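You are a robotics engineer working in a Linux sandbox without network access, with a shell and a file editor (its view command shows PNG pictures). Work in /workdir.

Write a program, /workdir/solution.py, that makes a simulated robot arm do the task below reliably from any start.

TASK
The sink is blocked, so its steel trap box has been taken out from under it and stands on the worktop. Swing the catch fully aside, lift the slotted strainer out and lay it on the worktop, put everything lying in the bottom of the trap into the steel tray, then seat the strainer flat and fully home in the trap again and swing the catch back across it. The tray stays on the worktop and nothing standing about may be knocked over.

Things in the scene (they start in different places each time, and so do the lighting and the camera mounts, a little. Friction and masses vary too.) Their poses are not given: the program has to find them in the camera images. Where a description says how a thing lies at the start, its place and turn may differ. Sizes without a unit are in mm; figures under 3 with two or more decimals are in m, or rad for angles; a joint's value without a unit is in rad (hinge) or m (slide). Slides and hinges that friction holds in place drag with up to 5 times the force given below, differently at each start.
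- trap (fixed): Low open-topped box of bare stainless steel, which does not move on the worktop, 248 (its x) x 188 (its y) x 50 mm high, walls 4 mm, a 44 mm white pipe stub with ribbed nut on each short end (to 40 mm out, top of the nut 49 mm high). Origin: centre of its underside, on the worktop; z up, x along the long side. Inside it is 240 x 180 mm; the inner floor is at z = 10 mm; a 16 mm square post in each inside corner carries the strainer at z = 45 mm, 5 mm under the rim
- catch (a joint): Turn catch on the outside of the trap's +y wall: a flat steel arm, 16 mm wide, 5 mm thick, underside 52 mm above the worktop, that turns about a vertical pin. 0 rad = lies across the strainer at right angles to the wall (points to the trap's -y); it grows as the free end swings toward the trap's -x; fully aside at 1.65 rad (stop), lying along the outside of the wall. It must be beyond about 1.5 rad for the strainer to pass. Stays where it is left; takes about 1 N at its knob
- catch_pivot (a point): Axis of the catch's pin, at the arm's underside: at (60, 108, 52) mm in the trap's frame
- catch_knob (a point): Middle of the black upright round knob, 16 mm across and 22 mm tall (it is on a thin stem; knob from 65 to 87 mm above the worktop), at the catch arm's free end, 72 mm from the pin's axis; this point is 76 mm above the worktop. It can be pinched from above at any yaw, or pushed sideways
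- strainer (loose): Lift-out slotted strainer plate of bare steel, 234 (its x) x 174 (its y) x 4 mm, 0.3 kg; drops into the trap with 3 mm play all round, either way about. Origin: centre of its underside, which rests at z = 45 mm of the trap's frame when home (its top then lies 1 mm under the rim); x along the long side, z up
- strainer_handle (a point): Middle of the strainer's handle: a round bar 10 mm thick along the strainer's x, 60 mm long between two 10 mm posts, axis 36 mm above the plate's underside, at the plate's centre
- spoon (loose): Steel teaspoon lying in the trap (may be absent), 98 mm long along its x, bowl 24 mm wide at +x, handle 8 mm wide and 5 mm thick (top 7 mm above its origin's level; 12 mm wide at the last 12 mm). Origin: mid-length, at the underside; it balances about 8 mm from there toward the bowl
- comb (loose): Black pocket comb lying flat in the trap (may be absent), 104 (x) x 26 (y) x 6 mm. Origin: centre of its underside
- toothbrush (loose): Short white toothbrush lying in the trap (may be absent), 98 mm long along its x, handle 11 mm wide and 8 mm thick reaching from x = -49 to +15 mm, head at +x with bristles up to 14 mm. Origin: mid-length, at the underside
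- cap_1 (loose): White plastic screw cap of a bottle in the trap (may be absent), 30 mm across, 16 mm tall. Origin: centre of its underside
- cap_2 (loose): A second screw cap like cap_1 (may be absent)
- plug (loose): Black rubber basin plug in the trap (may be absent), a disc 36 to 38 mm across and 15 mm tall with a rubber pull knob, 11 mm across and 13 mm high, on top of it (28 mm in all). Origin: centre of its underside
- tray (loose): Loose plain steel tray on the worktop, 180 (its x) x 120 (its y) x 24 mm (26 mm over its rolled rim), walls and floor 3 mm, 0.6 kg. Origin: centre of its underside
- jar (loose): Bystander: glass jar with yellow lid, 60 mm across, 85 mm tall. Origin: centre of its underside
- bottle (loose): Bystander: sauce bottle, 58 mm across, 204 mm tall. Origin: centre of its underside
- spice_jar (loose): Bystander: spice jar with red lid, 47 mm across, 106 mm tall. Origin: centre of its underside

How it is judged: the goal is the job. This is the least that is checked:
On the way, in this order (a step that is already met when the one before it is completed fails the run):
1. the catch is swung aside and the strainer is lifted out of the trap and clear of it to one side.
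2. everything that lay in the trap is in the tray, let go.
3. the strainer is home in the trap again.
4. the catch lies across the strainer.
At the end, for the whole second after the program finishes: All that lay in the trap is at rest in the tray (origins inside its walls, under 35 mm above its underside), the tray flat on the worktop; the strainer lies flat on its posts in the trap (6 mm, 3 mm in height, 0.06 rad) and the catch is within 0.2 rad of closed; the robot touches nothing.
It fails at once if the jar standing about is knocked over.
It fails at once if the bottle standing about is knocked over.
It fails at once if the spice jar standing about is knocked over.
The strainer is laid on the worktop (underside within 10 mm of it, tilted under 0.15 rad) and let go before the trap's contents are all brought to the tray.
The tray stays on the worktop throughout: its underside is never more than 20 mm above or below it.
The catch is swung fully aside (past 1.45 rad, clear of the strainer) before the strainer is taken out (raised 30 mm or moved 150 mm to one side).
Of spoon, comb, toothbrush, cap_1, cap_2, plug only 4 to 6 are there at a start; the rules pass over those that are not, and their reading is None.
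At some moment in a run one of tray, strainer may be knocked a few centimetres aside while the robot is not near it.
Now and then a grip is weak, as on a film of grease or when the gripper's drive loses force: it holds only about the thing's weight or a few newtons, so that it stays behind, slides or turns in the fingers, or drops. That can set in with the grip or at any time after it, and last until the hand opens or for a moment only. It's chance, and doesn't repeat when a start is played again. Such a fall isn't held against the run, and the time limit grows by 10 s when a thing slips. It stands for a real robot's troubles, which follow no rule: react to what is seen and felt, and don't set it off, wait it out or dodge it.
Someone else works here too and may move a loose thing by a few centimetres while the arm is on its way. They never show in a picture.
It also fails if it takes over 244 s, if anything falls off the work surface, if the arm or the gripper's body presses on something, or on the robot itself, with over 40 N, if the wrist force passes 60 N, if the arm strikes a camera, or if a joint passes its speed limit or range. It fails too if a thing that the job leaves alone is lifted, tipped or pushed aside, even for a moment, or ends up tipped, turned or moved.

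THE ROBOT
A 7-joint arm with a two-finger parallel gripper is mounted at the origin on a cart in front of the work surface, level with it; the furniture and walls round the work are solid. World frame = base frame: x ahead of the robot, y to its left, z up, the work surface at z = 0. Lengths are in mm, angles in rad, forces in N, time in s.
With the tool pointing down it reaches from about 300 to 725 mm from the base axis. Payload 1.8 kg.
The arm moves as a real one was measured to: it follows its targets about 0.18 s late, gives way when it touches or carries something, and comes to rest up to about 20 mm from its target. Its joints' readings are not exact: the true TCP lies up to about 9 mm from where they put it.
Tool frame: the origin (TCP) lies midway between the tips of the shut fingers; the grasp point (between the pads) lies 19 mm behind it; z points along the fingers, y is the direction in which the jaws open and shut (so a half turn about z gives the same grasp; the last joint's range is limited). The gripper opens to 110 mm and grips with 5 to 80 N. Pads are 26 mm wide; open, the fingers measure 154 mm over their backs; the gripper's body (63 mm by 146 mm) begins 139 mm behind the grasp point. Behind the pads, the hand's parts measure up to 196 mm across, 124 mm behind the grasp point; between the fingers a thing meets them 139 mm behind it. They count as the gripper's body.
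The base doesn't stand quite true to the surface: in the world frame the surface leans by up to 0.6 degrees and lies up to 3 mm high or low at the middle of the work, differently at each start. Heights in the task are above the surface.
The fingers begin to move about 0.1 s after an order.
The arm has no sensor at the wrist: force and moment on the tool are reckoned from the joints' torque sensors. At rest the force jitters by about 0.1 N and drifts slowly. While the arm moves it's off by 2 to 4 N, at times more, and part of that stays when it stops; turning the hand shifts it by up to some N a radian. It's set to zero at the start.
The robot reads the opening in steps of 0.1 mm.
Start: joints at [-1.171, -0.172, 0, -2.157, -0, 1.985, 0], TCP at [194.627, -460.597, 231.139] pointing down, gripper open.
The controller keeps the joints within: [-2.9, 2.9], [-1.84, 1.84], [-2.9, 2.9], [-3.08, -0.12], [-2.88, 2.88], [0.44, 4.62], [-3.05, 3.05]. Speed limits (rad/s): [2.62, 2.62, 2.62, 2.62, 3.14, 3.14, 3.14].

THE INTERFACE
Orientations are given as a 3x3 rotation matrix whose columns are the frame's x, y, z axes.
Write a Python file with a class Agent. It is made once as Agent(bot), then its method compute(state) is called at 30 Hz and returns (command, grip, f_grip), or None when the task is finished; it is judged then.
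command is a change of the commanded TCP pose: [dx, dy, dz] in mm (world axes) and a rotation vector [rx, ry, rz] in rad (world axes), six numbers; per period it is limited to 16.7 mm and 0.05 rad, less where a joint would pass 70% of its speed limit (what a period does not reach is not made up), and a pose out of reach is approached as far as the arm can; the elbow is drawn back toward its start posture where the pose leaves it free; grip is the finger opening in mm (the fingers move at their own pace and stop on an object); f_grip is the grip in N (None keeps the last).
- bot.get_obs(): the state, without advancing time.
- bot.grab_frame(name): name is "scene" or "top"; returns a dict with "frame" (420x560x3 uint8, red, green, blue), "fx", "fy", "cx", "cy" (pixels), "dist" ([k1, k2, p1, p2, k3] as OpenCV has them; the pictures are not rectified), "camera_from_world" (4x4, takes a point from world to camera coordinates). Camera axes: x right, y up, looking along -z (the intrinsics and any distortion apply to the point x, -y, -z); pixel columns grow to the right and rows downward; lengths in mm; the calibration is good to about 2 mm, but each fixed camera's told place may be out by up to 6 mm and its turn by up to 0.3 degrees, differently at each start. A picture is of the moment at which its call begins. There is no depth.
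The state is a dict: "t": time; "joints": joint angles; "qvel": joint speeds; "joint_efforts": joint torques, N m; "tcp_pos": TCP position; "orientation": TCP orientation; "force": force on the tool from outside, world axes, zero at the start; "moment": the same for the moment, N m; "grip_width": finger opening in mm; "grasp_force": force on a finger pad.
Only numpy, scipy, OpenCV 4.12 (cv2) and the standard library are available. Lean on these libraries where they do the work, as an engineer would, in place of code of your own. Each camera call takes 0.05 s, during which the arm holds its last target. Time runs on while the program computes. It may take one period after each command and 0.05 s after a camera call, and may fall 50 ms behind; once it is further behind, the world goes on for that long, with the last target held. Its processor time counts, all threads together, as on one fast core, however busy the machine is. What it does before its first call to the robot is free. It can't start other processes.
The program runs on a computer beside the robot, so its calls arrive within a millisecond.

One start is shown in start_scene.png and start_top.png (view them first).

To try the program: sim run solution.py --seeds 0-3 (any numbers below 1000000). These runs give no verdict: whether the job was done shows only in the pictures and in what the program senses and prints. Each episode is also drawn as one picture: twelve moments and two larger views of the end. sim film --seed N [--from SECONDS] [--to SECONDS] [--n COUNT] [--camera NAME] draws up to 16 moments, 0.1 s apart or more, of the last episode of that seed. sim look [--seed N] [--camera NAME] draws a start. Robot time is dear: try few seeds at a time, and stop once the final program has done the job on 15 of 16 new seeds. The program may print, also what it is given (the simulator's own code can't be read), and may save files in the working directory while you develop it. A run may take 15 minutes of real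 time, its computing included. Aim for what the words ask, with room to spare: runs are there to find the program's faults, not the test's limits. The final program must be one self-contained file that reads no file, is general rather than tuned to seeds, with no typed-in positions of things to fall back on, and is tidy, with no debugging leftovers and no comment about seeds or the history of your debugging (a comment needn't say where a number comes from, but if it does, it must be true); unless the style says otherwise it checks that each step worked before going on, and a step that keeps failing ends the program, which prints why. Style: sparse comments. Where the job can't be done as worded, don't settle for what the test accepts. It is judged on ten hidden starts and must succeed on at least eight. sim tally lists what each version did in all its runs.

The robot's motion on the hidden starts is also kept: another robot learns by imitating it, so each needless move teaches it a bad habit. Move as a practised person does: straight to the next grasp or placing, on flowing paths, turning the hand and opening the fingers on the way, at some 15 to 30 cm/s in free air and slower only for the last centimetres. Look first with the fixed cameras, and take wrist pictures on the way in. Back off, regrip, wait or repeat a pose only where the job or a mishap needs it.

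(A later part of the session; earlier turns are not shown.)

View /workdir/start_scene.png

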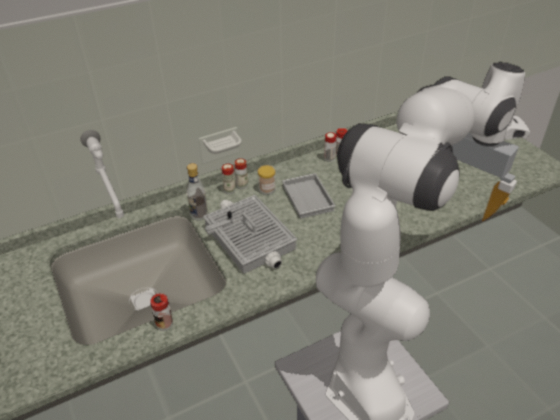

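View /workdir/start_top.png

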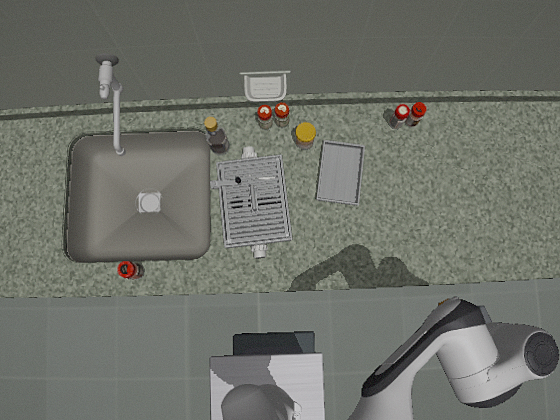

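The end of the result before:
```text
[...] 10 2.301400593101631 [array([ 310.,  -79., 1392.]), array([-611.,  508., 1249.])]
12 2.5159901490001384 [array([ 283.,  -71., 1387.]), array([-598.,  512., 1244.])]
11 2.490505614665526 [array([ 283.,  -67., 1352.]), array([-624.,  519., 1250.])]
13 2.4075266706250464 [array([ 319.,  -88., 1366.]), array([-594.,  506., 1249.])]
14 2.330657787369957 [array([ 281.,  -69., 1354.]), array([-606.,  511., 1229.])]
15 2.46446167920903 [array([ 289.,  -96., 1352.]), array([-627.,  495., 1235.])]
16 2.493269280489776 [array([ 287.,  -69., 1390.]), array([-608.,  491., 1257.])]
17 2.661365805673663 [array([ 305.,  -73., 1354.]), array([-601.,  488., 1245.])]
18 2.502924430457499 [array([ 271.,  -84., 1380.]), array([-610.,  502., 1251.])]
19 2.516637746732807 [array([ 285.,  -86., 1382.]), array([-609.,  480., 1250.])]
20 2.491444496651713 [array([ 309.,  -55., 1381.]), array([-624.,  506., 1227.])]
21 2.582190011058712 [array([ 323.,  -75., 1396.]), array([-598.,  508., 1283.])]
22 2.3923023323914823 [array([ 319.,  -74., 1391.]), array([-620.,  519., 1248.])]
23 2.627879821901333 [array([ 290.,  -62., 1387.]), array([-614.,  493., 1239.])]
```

```bash
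cd /workdir; cat > vis0.py <<'E'
import numpy as np, cv2, pickle
class View:
    def __init__(s,d):
        s.img=d['frame']; s.f=np.array([d['fx'],d['fy']]); s.c=np.array([d['cx'],d['cy']]); s.k=d['dist']
        T=d['camera_from_world']; F=np.diag([1,-1,-1.]); s.R=F@T[:3,:3]; s.t=F@T[:3,3]; s.eye=-s.R.T@s.t
        s.K=np.array([[s.f[0],0,s.c[0]],[0,s.f[1],s.c[1]],[0,0,1]])
    def project(s,P):
        q=np.asarray(P)@s.R.T+s.t; u=q[...,:2]/q[...,2:]; r2=(u*u).sum(-1,keepdims=True)
        return u*(1+s.k[0]*r2)*s.f+s.c
    def sample(s,P,img=None,interp=cv2.INTER_CUBIC):
        u=s.project(P).astype(np.float32)
        return cv2.remap(s.img if img is None else img,u[...,0],u[...,1],interp)
def grid(x0,x1,y0,y1,z,r):
    X,Y=np.meshgrid(np.arange(x1,x0,-r),np.arange(y1,y0,-r),indexing='ij'); return np.stack([X,Y,np.full_like(X,z)],-1)
E
python3 -c "
from vis0 import *
o=[]
for s in (0,20,23,17):
  d=pickle.load(open('starts/s%02d.pkl'%s,'rb'))
  v=View(d['top']); a=v.sample(grid(200,900,-800,400,0,1.5))
  f=a.astype(float)+1; ch=np.clip(128+1200*(np.log(f[...,2])+np.log(f[...,0])-2*np.log(f[...,1]))/2,0,255).astype(np.uint8)
  c2=np.clip(128+600*(np.log(f[...,2])-np.log(f[...,1])),0,255).astype(np.uint8)
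  o.append(np.hstack([a[...,::-1],cv2.cvtColor(c2,cv2.COLOR_GRAY2BGR)]))
cv2.imwrite('/tmp/a.png',np.vstack(o))
d=pickle.load(open('starts/s00.pkl','rb'))
cv2.imwrite('/tmp/b.png',cv2.resize(d['scene']['frame'][100:260,420:560,::-1],None,fx=6,fy=6,interpolation=cv2.INTER_CUBIC))
"
```

View /tmp/a.png

View /tmp/b.png

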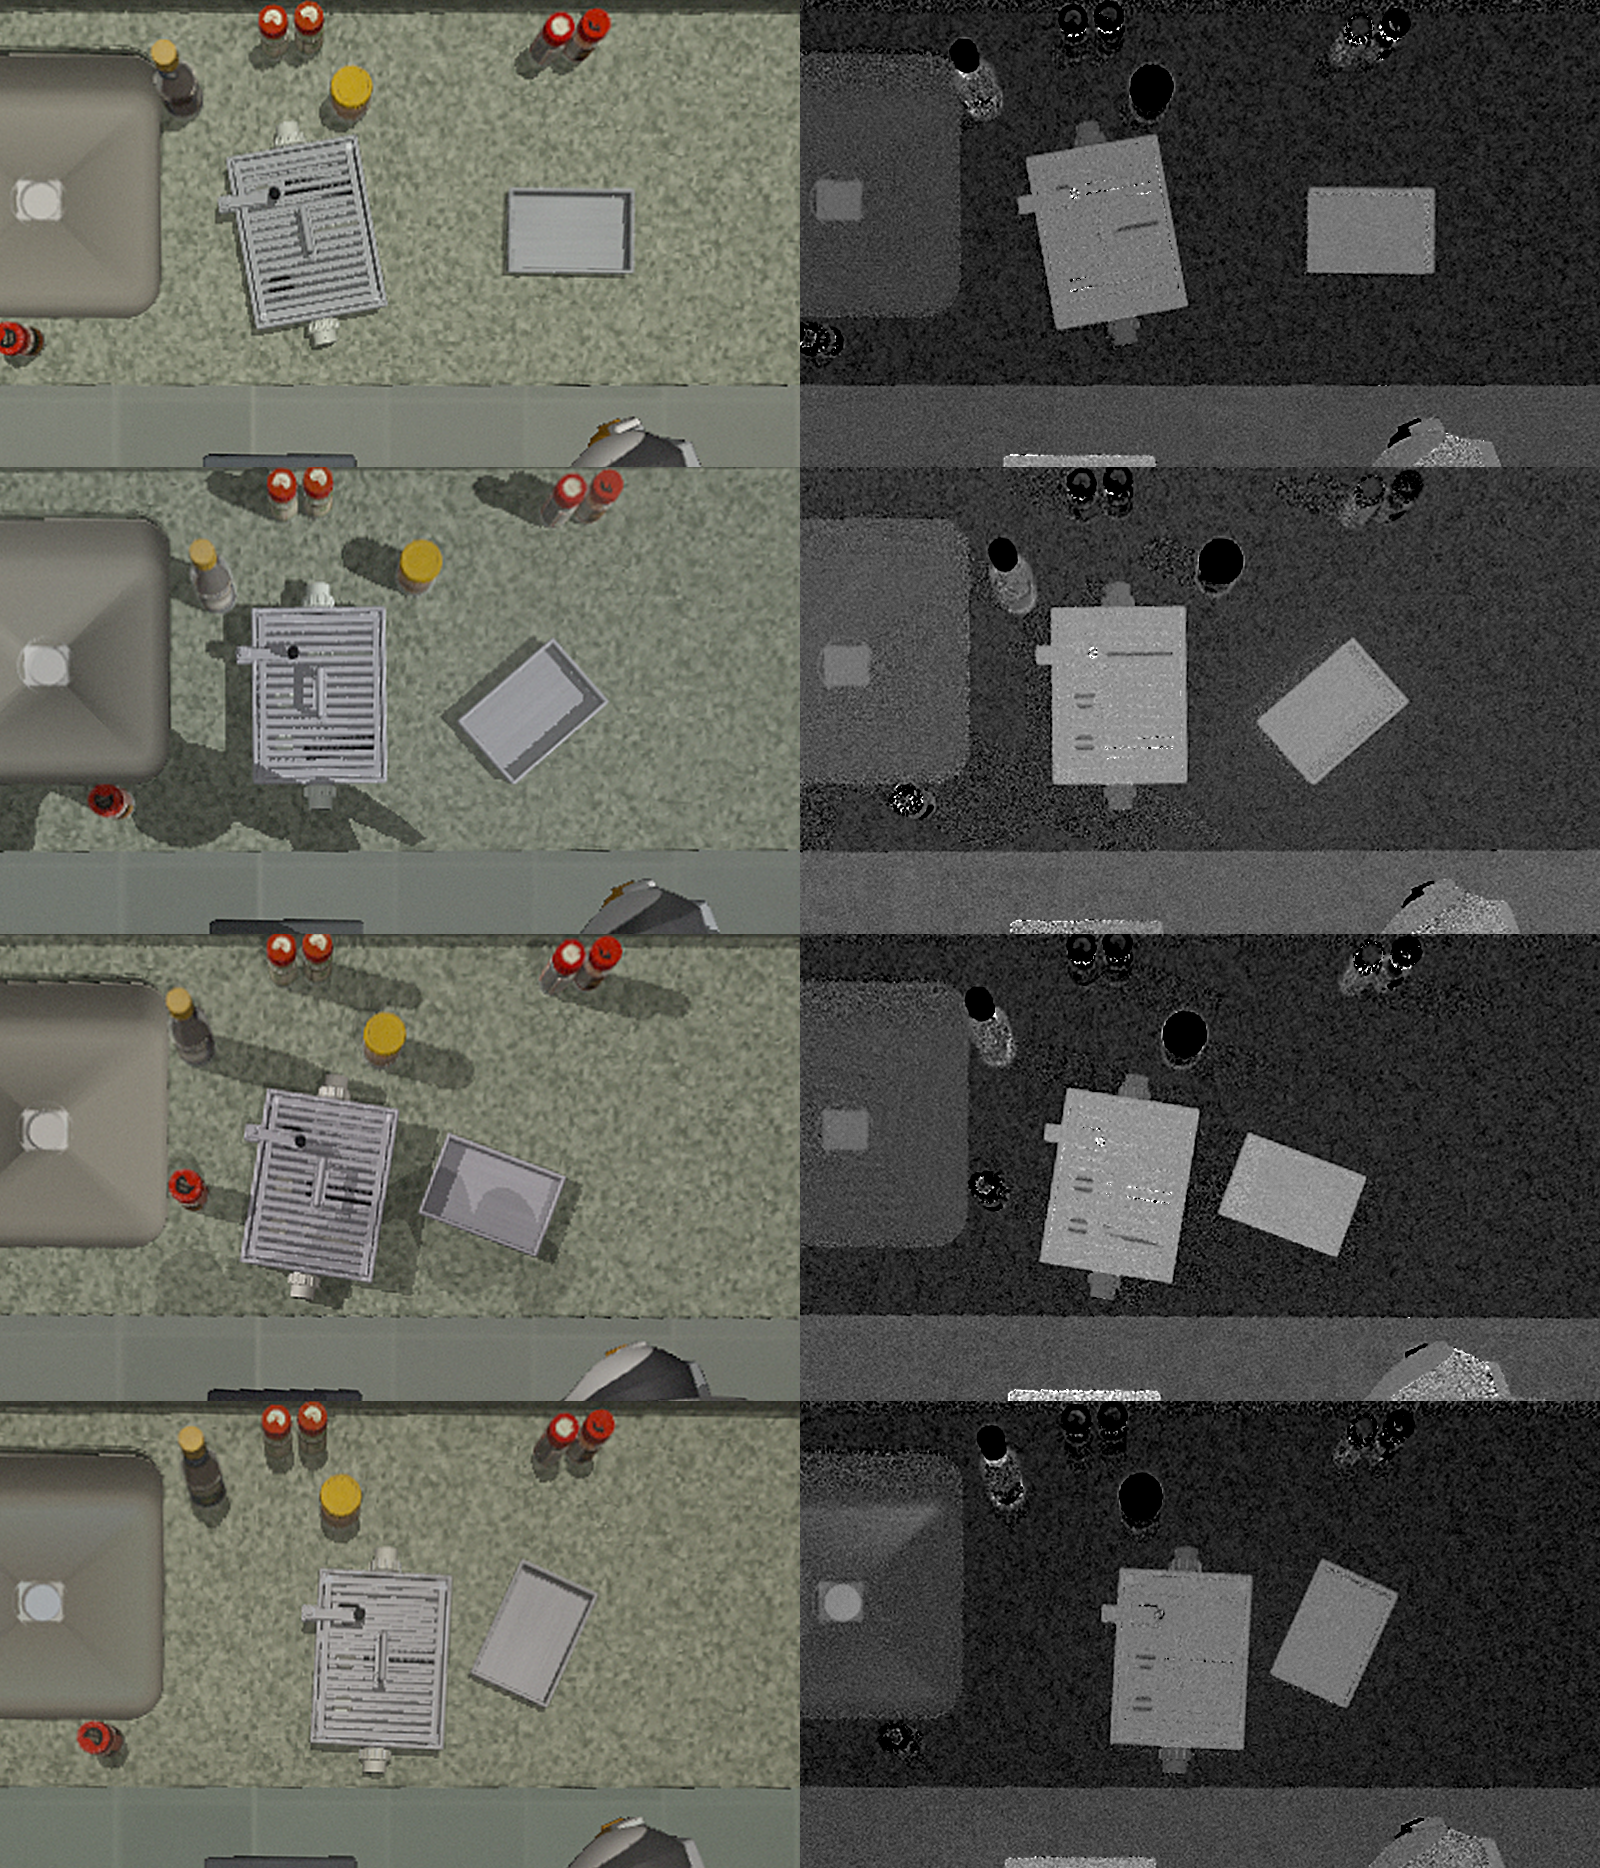

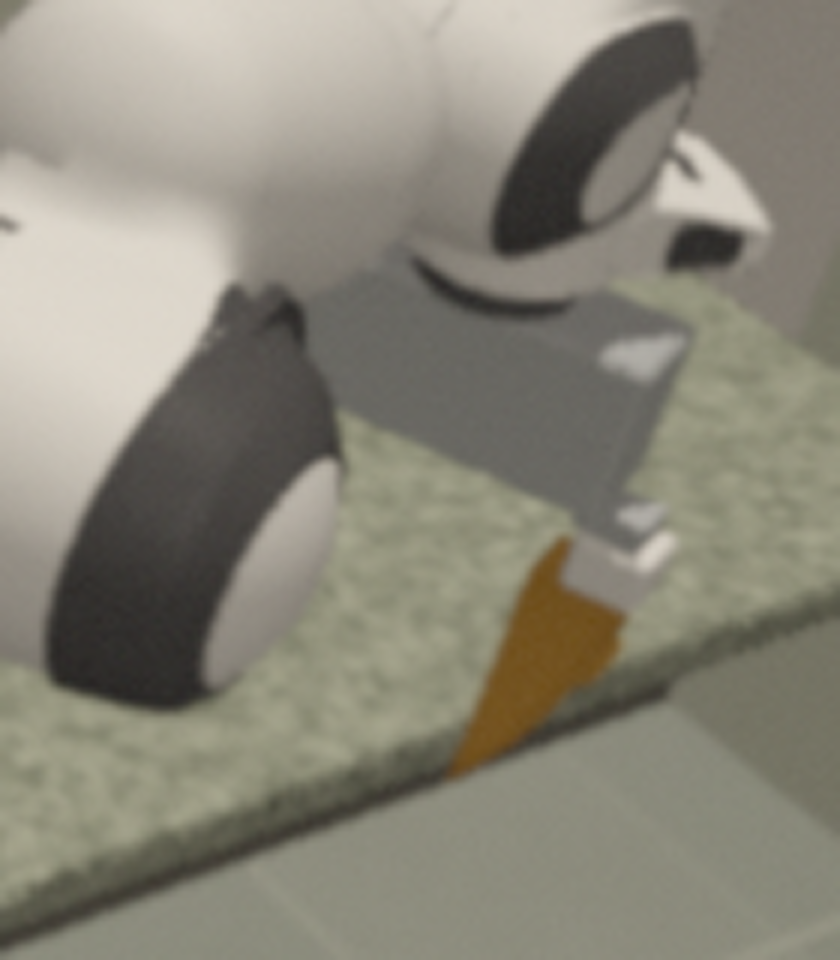

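```bash
cd /workdir; mv starts/s00.pkl starts/t; mv starts/s01.pkl starts/s00.pkl; mv starts/t starts/s01.pkl
cat > exp1.py <<'E'
import numpy as np, pickle
from scipy.spatial.transform import Rotation as Rot
def down(yaw):
    c,s=np.cos(yaw),np.sin(yaw); return np.array([[c,s,0],[s,-c,0],[0,0,-1.]])
class Agent:
    def __init__(s,bot):
        s.bot=bot; s.log=[]; s.pics=[]; s.g=s.run(); s.w=110
        s.p=np.array([194.627,-460.597,231.139]); s.yaw=-1.171
    def compute(s,st):
        s.st=st
        try: d=next(s.g)
        except StopIteration:
            pickle.dump((s.log,s.pics),open('exp1.pkl','wb')); return None
        s.log.append(dict(st,cmd=s.p.copy(),yaw=s.yaw,w=s.w))
        return d,s.w,30
    def move(s,p,yaw,T,stop=None):
        p0,y0=s.p.copy(),s.yaw; n=int(T*30)
        for i in range(1,n+1):
            u=i/n; u=u**3*(10-15*u+6*u*u) if stop is None else u
            q=p0+(np.array(p)-p0)*u; y=y0+(yaw-y0)*u
            d=np.r_[q-s.p,0,0,y-s.yaw]; s.p=q; s.yaw=y
            yield d
            if stop and stop(): return
    def hold(s,T):
        for i in range(int(T*30)): yield np.zeros(6)
    def snap(s):
        s.pics.append({'obs':s.bot.get_obs(),'scene':s.bot.grab_frame('scene'),'top':s.bot.grab_frame('top')})
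    def run(s):
        s.snap()
        yield from s.hold(.2)
        s.w=50
        yield from s.move([470,-140,200],0,2.0); yield from s.hold(1); s.snap()
        yield from s.move([470,-140,60],0,1.0); yield from s.hold(1); s.snap()
        yield from s.move([480,-140,60],0,1.0,lambda:0); yield from s.move([460,-140,60],0,2.0,lambda:0)
        yield from s.move([470,-130,60],0,1.0,lambda:0); yield from s.move([470,-150,60],0,2.0,lambda:0)
        yield from s.hold(.5)
        s.w=0
        yield from s.move([470,-140,30],0,.7); yield from s.hold(.7); s.snap()
        f0=s.st['force'][2]
        yield from s.move([470,-140,-40],0,3,lambda:s.st['force'][2]-f0>15); yield from s.hold(.5); s.snap()
        s.w=60
        yield from s.move([470,-140,160],0,1.0)
        yield from s.move([520,0,130],-.5,1.2); yield from s.hold(.6); s.snap()
        for y in (-1.2,-1.9,-2.6):
            yield from s.move([520,0,130],y,1.); yield from s.hold(.5); s.snap()
        s.w=100
        yield from s.move([400,-550,130],-1.2,2.2); yield from s.hold(.6); s.snap()
        s.w=40
        yield from s.move([520,-280,80],-.4,1.5); yield from s.hold(.6); s.snap()
E
sim run exp1.py --seeds 1; python3 -c "
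import pickle,numpy as np
from scipy.spatial.transform import Rotation as Rot
from exp1 import down
np.set_printoptions(precision=1,suppress=True,linewidth=200)
L,P=pickle.load(open('exp1.pkl','rb'))
for l in L[::4]:
  r=Rot.from_matrix(l['orientation']@down(l['yaw']).T).as_rotvec()*1000
  print('%.2f'%l['t'],l['cmd'],l['tcp_pos']-l['cmd'],r.round(),l['force'],l['w'],round(l['grip_width'],1),round(l['grasp_force'],1))
"
```

```text
seed 1: ran (29.23 s)
  peaks (forces smoothed over 0.04 s; joint_speed as a share of its limit): {'wrist_N': 35.73, 'joint_speed': 0.66}
seed 1 drawn, picture: /workdir/pics/film_25_1.png
1 run
0.00 [ 194.6 -460.6  231.1] [-0.7  1.7 -1.7] [3. 1. 0.] [0. 0. 0.] 110 110.5 0.0
0.23 [ 194.6 -460.6  231.1] [-0.7  1.7 -1.7] [ 3.  1. -0.] [-0.1 -0.1 -0. ] 110 110.3 0.0
0.37 [ 194.9 -460.2  231.1] [-1.   1.3 -1.6] [ 3.  1. -1.] [ 0.1  0.1 -0.1] 50 110.0 0.0
0.50 [ 198.3 -456.4  230.7] [-4.4 -2.5 -1.3] [  3.   1. -16.] [0.  0.1 0.1] 50 84.0 0.0
0.63 [ 207.3 -445.9  229.7] [-13.  -12.6  -0.5] [  4.   2. -53.] [0.1 0.  0.2] 50 52.6 0.0
0.77 [ 223.1 -427.4  227.9] [-24.1 -27.1  -0.6] [   7.    5. -107.] [-0.3  0.4  0.1] 50 50.2 0.0
0.90 [ 245.8 -401.   225.4] [-34.5 -42.2  -1.5] [  12.   11. -157.] [-0.2  0.2  0.6] 50 50.1 0.0
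1.03 [ 274.2 -367.9  222.1] [-43.6 -54.8  -1.2] [  14.   20. -200.] [ 0.3 -1.   0.9] 50 50.1 0.0
1.17 [ 306.7 -330.2  218.5] [-49.1 -63.    0.3] [  14.   24. -232.] [1.1 0.9 0.1] 50 50.1 0.0
1.30 [ 340.9 -290.3  214.6] [-51.  -66.1   2. ] [  11.   24. -250.] [1.1 1.7 1.3] 50 50.1 0.0
1.43 [ 374.6 -251.1  210.8] [-50.3 -64.1   2.8] [   7.   23. -253.] [ 2.1  3.2 -0.4] 50 50.1 0.0
1.57 [ 405.2 -215.4  207.3] [-47.4 -58.    2.6] [   2.   22. -240.] [ 2.6  3.6 -0.9] 50 50.1 0.0
1.70 [ 431.  -185.4  204.4] [-43.5 -48.4   3.1] [  -6.   18. -212.] [ 2.7  4.1 -0.5] 50 50.1 0.0
1.83 [ 450.3 -162.9  202.2] [-39.1 -36.2   2.8] [ -15.   13. -173.] [2.4 5.3 0.4] 50 50.1 0.0
1.97 [ 462.7 -148.5  200.8] [-33.  -22.6   0.3] [ -18.   10. -128.] [3.  8.2 0.1] 50 50.1 0.0
2.10 [ 468.6 -141.6  200.2] [-24.   -9.7  -1.9] [-15.   9. -84.] [ 2.9  7.1 -0.5] 50 50.1 0.0
2.23 [ 470. -140.  200.] [-15.1  -0.2  -3.5] [ -8.   8. -48.] [3.7 6.7 0.2] 50 50.1 0.0
2.37 [ 470. -140.  200.] [-10.    4.4  -4.6] [ -3.   8. -30.] [ 2.8  6.8 -0.7] 50 50.1 0.0
2.50 [ 470. -140.  200.] [-8.3  5.4 -5. ] [  0.   8. -25.] [ 1.6  7.2 -0.6] 50 50.1 0.0
2.63 [ 470. -140.  200.] [-8.2  5.1 -4.6] [  2.   7. -24.] [ 1.6  7.3 -0.4] 50 50.1 0.0
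2.77 [ 470. -140.  200.] [-8.   5.3 -4.3] [  5.   5. -24.] [ 1.5  7.1 -0.8] 50 50.1 0.0
2.90 [ 470. -140.  200.] [-7.8  5.8 -4. ] [  7.   4. -24.] [ 1.2  7.1 -0.6] 50 50.1 0.0
3.03 [ 470. -140.  200.] [-7.6  6.1 -3.8] [  7.   4. -22.] [ 1.6  7.  -0.2] 50 50.1 0.0
3.17 [ 470. -140.  200.] [-7.6  6.2 -3.8] [  8.   4. -21.] [ 1.4  7.  -0.2] 50 50.1 0.0
3.30 [ 470. -140.  200.] [-7.7  6.1 -3.8] [  8.   4. -19.] [ 1.4  6.7 -0.1] 50 50.1 0.0
3.53 [ 470. -140.  195.] [-7.7  6.1  1. ] [  9.   4. -18.] [ 1.8  7.4 -0.1] 50 50.1 0.0
3.67 [ 470.  -140.   177.2] [-7.6  6.1 18.3] [  9.   4. -16.] [1.6 7.2 0.4] 50 50.1 0.0
3.80 [ 470.  -140.   147.3] [-4.7  5.3 42.8] [  9.   1. -14.] [2.4 8.  1.2] 50 50.1 0.0
3.93 [ 470.  -140.   112.7] [-1.3  4.  58.5] [  8.  -4. -11.] [3.5 7.2 2. ] 50 50.1 0.0
4.07 [ 470.  -140.    82.8] [-0.4  3.2 55.8] [ 9. -5. -6.] [3.1 8.3 0.6] 50 50.1 0.0
4.20 [ 470. -140.   65.] [-1.7  3.4 36.8] [12. -0. -0.] [ 2.1  5.8 -0.3] 50 50.1 0.0
4.33 [ 470. -140.   60.] [-3.5  4.1 11.8] [16.  6.  5.] [ 1.7  6.5 -1.2] 50 50.1 0.0
4.47 [ 470. -140.   60.] [-4.3  4.7 -4. ] [20. 11.  7.] [ 2.1  6.2 -1.2] 50 50.1 0.0
4.60 [ 470. -140.   60.] [-3.9  4.6 -6. ] [20. 11.  8.] [1.7 6.6 1.4] 50 50.1 0.4
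4.73 [ 470. -140.   60.] [-3.5  4.8 -5.7] [19. 10.  8.] [2.  6.7 0.2] 50 50.1 0.0
4.87 [ 470. -140.   60.] [-3.5  4.9 -5.7] [19. 10.  9.] [2.4 6.7 0.8] 50 50.1 0.0
5.00 [ 470. -140.   60.] [-3.5  4.9 -5.8] [19. 10.  9.] [2.1 6.4 0.8] 50 50.1 0.0
5.13 [ 470. -140.   60.] [-3.5  4.8 -5.8] [19. 10.  9.] [2.4 6.8 1. ] 50 50.1 0.0
5.27 [ 470. -140.   60.] [-3.5  4.8 -5.8] [19. 11.  9.] [2.3 7.1 1.1] 50 50.1 0.0
5.40 [ 470.3 -140.    60. ] [-3.9  4.8 -5.8] [18. 11.  9.] [2.4 6.9 1.3] 50 50.1 0.1
5.63 [ 471.7 -140.    60. ] [-5.2  4.7 -5.8] [18. 11.  9.] [2.2 6.9 1.3] 50 50.1 0.1
5.77 [ 473. -140.   60.] [-6.4  4.8 -5.8] [18. 10.  9.] [2.  6.6 1.4] 50 50.1 0.0
5.90 [ 474.3 -140.    60. ] [-7.5  4.9 -5.8] [18. 10. 10.] [1.7 6.8 1. ] 50 50.1 0.0
6.03 [ 475.7 -140.    60. ] [-8.5  5.2 -5.7] [17.  9. 11.] [1.4 6.5 1.1] 50 50.1 0.0
6.17 [ 477. -140.   60.] [-9.3  5.4 -5.5] [17.  9. 11.] [1.1 6.5 0.5] 50 50.1 0.0
6.30 [ 478.3 -140.    60. ] [-9.7  5.5 -4.8] [16.  7. 12.] [ 0.6  7.4 -0.3] 50 50.1 0.0
6.43 [ 479.7 -140.    60. ] [-9.7  5.5 -4. ] [16.  5. 12.] [ 1.3  7.5 -0.3] 50 50.1 0.0
6.57 [ 479. -140.   60.] [-7.9  5.5 -3.2] [15.  3. 12.] [ 3.   7.5 -0.5] 50 50.1 0.0
6.70 [ 477.7 -140.    60. ] [-5.8  5.5 -2.8] [15.  2. 12.] [2.8 7.4 0.3] 50 50.1 0.0
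6.83 [ 476.3 -140.    60. ] [-4.6  5.2 -2.8] [14.  2. 11.] [2.8 7.8 0.1] 50 50.1 0.0
6.97 [ 475. -140.   60.] [-3.4  4.8 -2.8] [14.  2. 11.] [3.6 7.8 0.3] 50 50.1 0.0
7.10 [ 473.7 -140.    60. ] [-2.2  4.4 -2.8] [14.  2. 10.] [3.3 6.9 0.1] 50 50.1 0.0
7.23 [ 472.3 -140.    60. ] [-0.9  4.  -2.8] [14.  2.  9.] [2.9 6.8 0.2] 50 50.1 0.0
7.37 [ 471. -140.   60.] [ 0.3  3.7 -2.8] [14.  2.  8.] [2.5 6.6 0.6] 50 50.1 0.0
7.50 [ 469.7 -140.    60. ] [ 1.6  3.3 -2.8] [14.  2.  8.] [1.8 7.1 0.4] 50 50.1 0.0
7.63 [ 468.3 -140.    60. ] [ 2.6  3.  -2.9] [14.  3.  7.] [2.7 6.9 0.3] 50 50.1 0.0
7.77 [ 467. -140.   60.] [ 3.1  2.9 -3.5] [14.  4.  6.] [3.2 6.9 1.4] 50 50.1 0.0
7.90 [ 465.7 -140.    60. ] [ 3.2  2.8 -4.2] [15.  6.  6.] [3.2 6.5 0.4] 50 50.1 0.0
8.03 [ 464.3 -140.    60. ] [ 3.3  2.8 -5. ] [15.  8.  5.] [3.5 6.2 1.1] 50 50.1 0.0
8.17 [ 463. -140.   60.] [ 3.5  2.8 -5.8] [16. 10.  4.] [3.8 7.  1.1] 50 50.1 0.0
8.30 [ 461.7 -140.    60. ] [ 4.3  2.7 -6. ] [16. 10.  4.] [3.3 7.2 1.4] 50 50.1 0.3
8.43 [ 460.3 -140.    60. ] [ 5.   2.7 -6. ] [16. 11.  3.] [3.1 7.2 0.3] 50 50.1 0.2
8.57 [ 461. -139.   60.] [ 3.1  1.6 -6. ] [16. 11.  3.] [2.9 6.7 0.9] 50 50.1 0.2
8.70 [ 462.3 -137.7   60. ] [ 0.6  0.5 -5.9] [16. 12.  2.] [2.4 6.5 0.7] 50 50.1 0.1
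8.83 [ 463.7 -136.3   60. ] [-0.6  0.1 -5.9] [16. 12.  4.] [2.1 6.5 1. ] 50 50.1 0.1
8.97 [ 465. -135.   60.] [-1.5  0.2 -5.9] [16. 12.  7.] [ 1.9  6.5 -0.1] 50 50.1 0.1
9.10 [ 466.3 -133.7   60. ] [-2.4  0.4 -5.9] [16. 12. 11.] [2.8 5.5 0.1] 50 50.1 0.1
9.23 [ 467.7 -132.3   60. ] [-3.3  0.6 -5.9] [16. 12. 12.] [2.9 6.2 0.7] 50 50.1 0.1
9.37 [ 469. -131.   60.] [-4.2  0.8 -5.9] [16. 12. 12.] [2.2 6.4 0.5] 50 50.1 0.1
9.50 [ 470.  -130.3   60. ] [-4.7  1.7 -5.9] [15. 12. 13.] [2.9 5.7 0.4] 50 50.1 0.1
9.63 [ 470.  -131.7   60. ] [-4.1  4.6 -5.9] [15. 12. 13.] [2.3 6.7 0.9] 50 50.1 0.1
9.77 [ 470. -133.   60.] [-4.   6.2 -5.9] [15. 12. 13.] [2.4 6.9 1.2] 50 50.1 0.1
9.90 [ 470.  -134.3   60. ] [-4.3  6.4 -5.9] [15. 11. 11.] [ 1.5  7.1 -0.1] 50 50.1 0.0
10.03 [ 470.  -135.7   60. ] [-4.6  6.4 -5.9] [15. 11.  8.] [ 2.4  6.5 -0.1] 50 50.1 0.0
10.17 [ 470. -137.   60.] [-4.8  6.5 -5.8] [15. 11.  5.] [3.3 6.6 0.7] 50 50.1 0.0
10.30 [ 470.  -138.3   60. ] [-5.1  6.8 -5.8] [15. 11.  3.] [ 3.3  6.8 -0.5] 50 50.1 0.0
10.43 [ 470.  -139.7   60. ] [-5.3  7.  -5.8] [15. 11.  1.] [3.1 7.1 0.6] 50 50.1 0.0
10.57 [ 470. -141.   60.] [-5.5  7.3 -5.8] [15. 11. -1.] [3.  7.8 0.1] 50 50.1 0.0
10.70 [ 470.  -142.3   60. ] [-5.8  7.6 -5.8] [15. 10. -4.] [ 3.1  7.3 -0.5] 50 50.1 0.0
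10.83 [ 470.  -143.7   60. ] [-6.   7.9 -5.8] [14. 10. -6.] [3.8 7.3 0.1] 50 50.1 0.0
10.97 [ 470. -145.   60.] [-6.2  8.2 -5.7] [14. 10. -8.] [ 3.4  7.6 -0.2] 50 50.1 0.0
11.10 [ 470.  -146.3   60. ] [-6.5  8.6 -5.7] [ 14.  10. -10.] [ 3.3  7.8 -0.7] 50 50.1 0.0
11.23 [ 470.  -147.7   60. ] [-6.6  8.9 -5.6] [ 14.  10. -12.] [ 2.7  6.3 -0.3] 50 50.1 0.0
11.37 [ 470. -149.   60.] [-6.6  9.2 -5.4] [ 14.   9. -14.] [ 3.6  6.8 -0.2] 50 50.1 0.0
11.50 [ 470. -150.   60.] [-6.5  9.1 -5.2] [ 13.   9. -16.] [3.5 6.5 0.3] 50 50.1 0.0
11.63 [ 470. -150.   60.] [-6.5  8.  -5. ] [ 13.   8. -17.] [ 2.9  6.8 -0.5] 50 50.1 0.0
11.77 [ 470. -150.   60.] [-6.5  7.5 -4.8] [ 13.   8. -18.] [ 2.9  6.8 -1. ] 50 50.1 0.0
11.90 [ 470. -150.   60.] [-6.5  7.5 -4.8] [ 13.   8. -18.] [ 2.7  6.5 -1. ] 50 50.1 0.0
12.03 [ 470.  -149.9   59.8] [-6.4  7.4 -4.6] [ 13.   8. -18.] [ 2.9  6.3 -1. ] 0 50.1 0.0
12.17 [ 470.  -148.6   55.7] [-6.5  6.  -0.5] [ 13.   8. -18.] [ 2.8  6.3 -1. ] 0 35.8 0.0
12.30 [ 470.  -145.4   46.3] [-6.3  2.9  8.8] [ 13.   7. -18.] [ 2.7  6.4 -0. ] 0 3.1 0.0
12.43 [ 470.  -142.1   36.3] [-4.9 -0.5 16.8] [ 12.   5. -17.] [1.1 5.7 3.4] 0 0.4 0.6
12.57 [ 470.  -140.2   30.7] [-2.1 -2.6 21.7] [  9.  -2. -14.] [-0.4  6.6 12.1] 0 0.4 5.1
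12.70 [ 470. -140.   30.] [-2.  -2.8 22.1] [  7.  -2. -11.] [-2.9  7.  16.7] 0 0.4 7.6
12.83 [ 470. -140.   30.] [-2.  -2.8 22.1] [  6.  -2. -10.] [-3.1  6.7 17. ] 0 0.4 7.9
12.97 [ 470. -140.   30.] [-2.  -2.7 22.1] [ 6. -2. -9.] [-3.1  6.8 17. ] 0 0.4 7.9
13.10 [ 470. -140.   30.] [-2.  -2.8 22.1] [ 6. -1. -9.] [-3.1  6.7 17. ] 0 0.4 7.9
13.23 [ 470. -140.   30.] [-2.  -2.7 22.1] [ 6. -1. -9.] [-3.2  6.7 17.1] 0 0.4 7.9
13.37 [ 470. -140.   30.] [-2.  -2.7 22.1] [ 6. -1. -9.] [-3.   6.7 17.2] 0 0.4 7.9
13.60 [ 470.  -140.    26.9] [-2.  -2.7 25.2] [ 6. -2. -9.] [-3.   6.7 17.2] 0 0.4 7.9
13.73 [ 470.  -140.    23.8] [-2.  -2.7 28.2] [ 6. -2. -9.] [-3.8  7.2 19.5] 0 0.4 9.2
13.87 [ 470.  -140.    20.7] [-2.  -2.7 31.1] [ 5. -2. -9.] [-4.3  7.6 21.3] 0 0.4 10.4
14.00 [ 470.  -140.    17.6] [-1.9 -2.7 34.1] [ 5. -3. -9.] [-5.1  7.7 23.6] 0 0.4 11.5
14.13 [ 470.  -140.    14.4] [-1.9 -2.7 37.1] [ 5. -3. -9.] [-6.   7.9 26. ] 0 0.4 12.7
14.27 [ 470.  -140.    11.3] [-1.9 -2.7 40.1] [ 5. -4. -9.] [-6.5  8.1 28.4] 0 0.4 13.9
14.40 [ 470.  -140.     8.2] [-1.9 -2.7 43.1] [ 5. -4. -9.] [-7.8  8.2 30.7] 0 0.4 15.1
14.53 [ 470.  -140.     5.9] [-1.9 -2.8 45.3] [ 5. -4. -9.] [-8.5  8.5 32.8] 0 0.4 16.2
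14.67 [ 470.  -140.     5.9] [-1.8 -2.8 45.3] [ 5. -5. -9.] [-8.7  8.7 34.4] 0 0.4 17.0
14.80 [ 470.  -140.     5.9] [-1.8 -2.8 45.3] [ 5. -5. -9.] [-8.9  8.8 34.4] 0 0.4 17.0
14.93 [ 470.  -140.     5.9] [-1.9 -2.8 45.3] [ 5. -5. -9.] [-8.9  8.9 34.5] 0 0.4 17.0
15.17 [ 470.  -140.     6.3] [-1.8 -2.7 44.9] [ 5. -5. -9.] [-8.9  8.7 34.5] 60 0.4 17.0
15.30 [ 470.  -140.    14.8] [ 0.5 -3.  36.7] [  3. -11.  -8.] [-2.7  8.6 24.9] 60 14.5 12.0
15.43 [ 470.  -140.    38.2] [ 6.5  0.2 13.5] [ -1. -24.   2.] [-3.3 10.5 25.5] 60 54.7 12.4
15.57 [ 470.  -140.    73.3] [  6.4   2.5 -20.8] [ -1. -23.   6.] [ 0.5  9.2 10.1] 60 59.6 5.4
15.70 [ 470.  -140.   111.1] [  4.1   3.2 -55.8] [  2. -15.   6.] [ 1.5  6.1 -1.5] 60 59.9 0.0
15.83 [ 470.  -140.   141.2] [  0.2   3.9 -69.7] [7. 4. 5.] [ 1.7  6.1 -2.7] 60 60.1 0.0
15.97 [ 470. -140.  157.] [  1.9   3.2 -51.4] [8. 5. 5.] [ 2.5  5.7 -0. ] 60 60.1 0.0
16.10 [ 470. -140.  160.] [  3.5   2.7 -20.6] [ 4. -5.  6.] [2.5 6.2 1.7] 60 60.1 0.0
16.23 [ 470.6 -138.4  159.7] [ 2.5  1.2 -3.2] [  1. -14.  12.] [2.2 7.  1.7] 60 60.1 0.0
16.37 [ 473.8 -129.3  157.7] [-1.4 -7.7  0.5] [  1. -14.  44.] [ 2.3  6.5 -0.2] 60 60.1 0.0
16.50 [ 480.5 -110.6  153.7] [ -8.1 -25.1   3.3] [  1. -12.  96.] [ 2.2  5.8 -0.2] 60 60.1 0.0
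16.63 [489.8 -84.5 148.1] [-15.6 -41.5   6.6] [  1.  -7. 142.] [2.1 5.4 0. ] 60 60.1 0.0
16.77 [500.2 -55.5 141.9] [-22.  -48.1   8.5] [  1.   2. 170.] [ 2.5  4.3 -0.3] 60 60.1 0.0
16.90 [509.5 -29.4 136.3] [-24.3 -44.4   7.8] [ -1.   5. 171.] [ 3.   5.5 -0.4] 60 60.1 0.0
17.03 [516.2 -10.7 132.3] [-22.7 -32.5   5.1] [ -3.   6. 144.] [3.8 5.8 0.4] 60 60.1 0.0
17.17 [519.4  -1.6 130.3] [-18.3 -16.7   1.3] [-2.  6. 97.] [3.3 6.1 0.7] 60 60.1 0.0
17.30 [520.   0. 130.] [-13.5  -3.1  -2.3] [ 1.  7. 51.] [ 3.2  3.9 -0.9] 60 60.1 0.0
17.43 [520.   0. 130.] [-10.7   1.8  -4.1] [ 2.  9. 27.] [2.5 4.  0.1] 60 60.1 0.0
17.57 [520.   0. 130.] [-9.6  1.5 -4.2] [ 3.  9. 20.] [2.2 3.9 0. ] 60 60.1 0.0
17.70 [520.   0. 130.] [-9.2  0.7 -3.9] [ 3.  8. 17.] [ 2.1  4.6 -0.8] 60 60.1 0.0
17.83 [520.   0. 130.] [-9.1  0.2 -3.8] [ 3.  8. 16.] [2.3 5.5 0.3] 60 60.1 0.0
18.07 [520.   0. 130.] [-9.1  0.4 -3.8] [ 3.  8. 18.] [2.1 5.3 0.2] 60 60.1 0.0
18.20 [520.   0. 130.] [-9.1  0.5 -3.8] [ 4.  8. 56.] [2.4 4.4 0.5] 60 60.1 0.0
18.33 [520.   0. 130.] [-9.1  0.4 -3.8] [  4.   7. 143.] [1.8 3.5 0.5] 60 60.1 0.0
18.47 [520.   0. 130.] [-9.1  0.4 -3.7] [  4.   7. 233.] [ 2.3  2.9 -0. ] 60 60.1 0.0
18.60 [520.   0. 130.] [-9.1  0.7 -3.7] [  5.   7. 279.] [2.2 2.6 0. ] 60 60.1 0.0
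18.73 [520.   0. 130.] [-9.1  1.2 -3.7] [  5.   7. 258.] [ 1.3  1.2 -1. ] 60 60.1 0.0
18.87 [520.   0. 130.] [-9.   1.6 -3.7] [  5.   7. 179.] [0.8 1.1 0.1] 60 60.1 0.0
19.00 [520.   0. 130.] [-9.1  1.7 -3.7] [ 4.  7. 86.] [ 0.8  0.7 -0.2] 60 60.1 0.0
19.13 [520.   0. 130.] [-9.   1.4 -3.7] [ 4.  7. 37.] [0.2 0.1 0.1] 60 60.1 0.0
19.27 [520.   0. 130.] [-9.   1.  -3.7] [ 4.  7. 22.] [ 0.7  0.3 -0.1] 60 60.1 0.0
19.40 [520.   0. 130.] [-9.   0.7 -3.7] [ 4.  7. 17.] [ 1.7  0.2 -0.5] 60 60.1 0.0
19.53 [520.   0. 130.] [-9.   0.6 -3.7] [ 4.  7. 16.] [ 1.4 -0.1 -0.6] 60 60.1 0.0
19.77 [520.   0. 130.] [-9.   0.7 -3.7] [ 5.  7. 40.] [ 0.8 -0.1 -0.7] 60 60.1 0.0
19.90 [520.   0. 130.] [-9.   0.7 -3.7] [  5.   7. 118.] [ 0.9 -0.1 -0.5] 60 60.1 0.0
20.03 [520.   0. 130.] [-9.   0.7 -3.7] [  5.   7. 212.] [-0.3 -0.   0. ] 60 60.1 0.0
20.17 [520.   0. 130.] [-9.   0.9 -3.7] [  6.   7. 273.] [-0.7 -0.   0.2] 60 60.1 0.0
20.30 [520.   0. 130.] [-9.   1.3 -3.7] [  6.   7. 269.] [-1.5 -0.3 -1.3] 60 60.1 0.0
20.43 [520.   0. 130.] [-9.   1.7 -3.7] [  5.   7. 202.] [-1.4 -1.  -1. ] 60 60.1 0.0
20.57 [520.   0. 130.] [-9.   1.9 -3.7] [  5.   7. 107.] [-2.2 -1.3  0.1] 60 60.1 0.0
20.70 [520.   0. 130.] [-9.   1.7 -3.7] [ 5.  7. 44.] [-3.7 -1.2  1.3] 60 60.1 0.0
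20.83 [520.   0. 130.] [-9.   1.3 -3.7] [ 5.  7. 24.] [-3.8 -1.3  0. ] 60 60.1 0.0
20.97 [520.   0. 130.] [-9.   0.9 -3.7] [ 5.  7. 18.] [-3.4 -0.8 -0.2] 60 60.1 0.0
21.10 [520.   0. 130.] [-9.   0.8 -3.7] [ 5.  7. 16.] [-3.2 -1.2 -0.2] 60 60.1 0.0
21.33 [520.   0. 130.] [-9.   0.9 -3.7] [ 5.  7. 29.] [-3.1 -0.9 -0.2] 60 60.1 0.0
21.47 [520.   0. 130.] [-9.   0.9 -3.7] [ 6.  7. 95.] [-3.8 -0.7  0.3] 60 60.1 0.0
21.60 [520.   0. 130.] [-9.   0.8 -3.7] [  6.   7. 190.] [-3.2 -1.   0.3] 60 60.1 0.0
21.73 [520.   0. 130.] [-9.   0.9 -3.7] [  6.   7. 263.] [-3.6 -0.2  0.4] 60 60.1 0.0
21.87 [520.   0. 130.] [-9.   1.3 -3.7] [  6.   7. 276.] [-5.3 -0.7  0. ] 60 60.1 0.0
22.00 [520.   0. 130.] [-9.   1.8 -3.7] [  6.   7. 223.] [-5.3  0.1  0.3] 60 60.1 0.0
22.13 [520.   0. 130.] [-9.   2.  -3.7] [  6.   7. 130.] [-7.1  0.3 -0.7] 60 60.1 0.0
22.27 [520.   0. 130.] [-9.1  2.  -3.8] [ 6.  8. 55.] [-6.4  0.5  0.1] 60 60.1 0.0
22.40 [520.   0. 130.] [-9.1  1.5 -3.8] [ 6.  8. 27.] [-7.1  1.3  0.6] 60 60.1 0.0
22.53 [520.   0. 130.] [-9.1  1.1 -3.8] [ 6.  8. 19.] [-7.3  1.3  0.7] 60 60.1 0.0
22.67 [520.   0. 130.] [-9.1  0.9 -3.8] [ 6.  8. 16.] [-7.5  1.6  0.8] 60 60.1 0.0
22.90 [519.9  -0.5 130. ] [-9.   1.5 -3.8] [ 6.  8. 14.] [-7.   1.8  1. ] 100 60.1 0.0
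23.03 [518.8  -5.6 130. ] [-7.9  6.5 -3.8] [6. 8. 1.] [-7.3  2.3  1.2] 100 85.6 0.0
23.17 [515.7 -19.5 130. ] [-4.8 19.2 -3.8] [  6.   8. -37.] [-7.2  2.   0.4] 100 99.1 0.0
23.30 [510.3 -44.6 130. ] [ 0.6 38.6 -3.8] [  6.   8. -96.] [-7.   2.4  1.1] 100 100.0 0.0
23.43 [502.3 -81.1 130. ] [ 8.2 60.2 -3.8] [   6.    8. -146.] [-5.6  3.8 -0.1] 100 100.0 0.0
23.57 [ 492.1 -128.1  130. ] [16.  77.6 -4.1] [   7.    8. -191.] [-6.5  3.1  0.3] 100 100.0 0.0
23.70 [ 480.  -183.3  130. ] [21.1 89.2 -4.7] [   7.    9. -231.] [-4.8  2.6  0.7] 100 100.0 0.0
23.83 [ 466.8 -243.8  130. ] [21.4 96.9 -4.8] [   8.    9. -260.] [-3.8  0.3  0.5] 100 100.0 0.0
23.97 [ 453.2 -306.2  130. ] [ 16.3 101.8  -4.1] [   9.    6. -275.] [-4.2  1.2  0. ] 100 100.0 0.0
24.10 [ 440.  -366.7  130. ] [ 12.  100.6  -1.8] [   2.   -3. -274.] [-4.7 -0.6  0.8] 100 100.0 0.0
24.23 [ 427.9 -421.9  130. ] [ 9.1 92.7  0.1] [ -11.  -11. -258.] [-3.1  0.1  1.3] 100 100.0 0.0
24.37 [ 417.7 -468.9  130. ] [ 5.8 81.9  0.4] [ -15.  -13. -230.] [-1.8  0.6 -0.4] 100 100.0 0.0
24.50 [ 409.7 -505.4  130. ] [ 1.7 67.2 -0.3] [ -18.  -10. -193.] [-0.5 -0.2  0.1] 100 100.0 0.0
24.63 [ 404.3 -530.5  130. ] [-3.2 48.8 -1.5] [ -20.   -3. -149.] [-0.4 -0.7 -0.6] 100 100.0 0.0
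24.77 [ 401.2 -544.4  130. ] [-7.3 30.1 -3. ] [ -21.    3. -103.] [-0.2 -1.1 -0.1] 100 100.0 0.0
24.90 [ 400.1 -549.5  130. ] [-9.3 14.2 -4.5] [-21.   8. -62.] [ 0.4  0.1 -0.1] 100 100.0 0.0
25.03 [ 400. -550.  130.] [-8.7  4.2 -5.7] [-19.   9. -35.] [ 0.7 -0.4 -0.2] 100 100.0 0.0
25.17 [ 400. -550.  130.] [-5.9  1.7 -6.1] [-16.   7. -25.] [0.4 0.9 1.3] 100 100.0 0.0
25.30 [ 400. -550.  130.] [-2.8  2.8 -5.7] [-13.   3. -21.] [0.5 1.  0.4] 100 100.0 0.0
25.43 [ 400. -550.  130.] [-0.8  3.8 -5.4] [-11.  -1. -19.] [-0.1  0.4  0.4] 100 100.0 0.0
25.57 [ 400. -550.  130.] [ 0.1  4.1 -5.5] [ -8.  -5. -19.] [-0.1  0.6 -0.4] 100 100.0 0.0
25.80 [ 400.3 -549.3  129.9] [ 0.6  3.9 -5.7] [ -4. -10. -22.] [0.6 0.8 0.1] 40 100.0 0.0
25.93 [ 403.5 -542.1  128.5] [-2.3 -3.1 -4.5] [ -3. -10. -42.] [0.5 1.  0.1] 40 74.0 0.0
26.07 [ 411.7 -523.6  125.1] [ -8.7 -20.   -1.5] [ -3.  -9. -88.] [-0.5 -1.  -0.4] 40 42.6 0.0
26.20 [ 425.2 -493.3  119.5] [-15.4 -43.2   2.4] [  -0.   -6. -145.] [0.2 0.1 0.7] 40 40.2 0.0
26.33 [ 442.8 -453.7  112.2] [-21.9 -62.8   3.8] [  11.    1. -197.] [ 0.6 -0.7 -0.3] 40 40.0 0.0
26.47 [ 462.5 -409.4  104. ] [-24.  -75.1   4.5] [  15.    3. -232.] [ 0.7 -0.3 -1.7] 40 40.0 0.0
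26.60 [ 481.9 -365.7   95.9] [-21.2 -75.2   4.7] [  17.    4. -240.] [2.6 1.4 0.3] 40 40.0 0.0
26.73 [ 498.6 -328.1   88.9] [-15.8 -63.7   4.1] [  18.    5. -221.] [2.1 1.1 0.5] 40 40.0 0.0
26.87 [ 510.8 -300.6   83.8] [ -9.8 -44.6   1.9] [  19.    6. -180.] [ 3.7  3.5 -0.3] 40 40.0 0.0
27.00 [ 517.7 -285.2   81. ] [ -3.9 -23.1  -1.3] [  20.    8. -126.] [ 3.4  5.3 -0.5] 40 40.0 0.0
27.13 [ 519.9 -280.2   80. ] [ 1.3 -4.5 -4.8] [ 20.   9. -73.] [ 2.8  3.8 -1. ] 40 40.0 0.0
27.27 [ 520. -280.   80.] [ 4.   5.3 -7. ] [ 19.   9. -39.] [ 3.  5. -1.] 40 40.0 0.0
27.40 [ 520. -280.   80.] [ 3.8  6.2 -7.4] [ 19.   9. -28.] [ 2.5  4.7 -0.7] 40 40.0 0.0
27.53 [ 520. -280.   80.] [ 3.6  5.4 -7.1] [ 19.   9. -25.] [ 2.   4.  -0.5] 40 40.0 0.0
27.67 [ 520. -280.   80.] [ 3.3  4.7 -6.8] [ 18.   9. -24.] [2.5 4.1 0.2] 40 40.0 0.0
27.80 [ 520. -280.   80.] [ 3.   4.  -6.8] [ 18.   9. -23.] [2.8 4.7 0.7] 40 40.0 0.0
```

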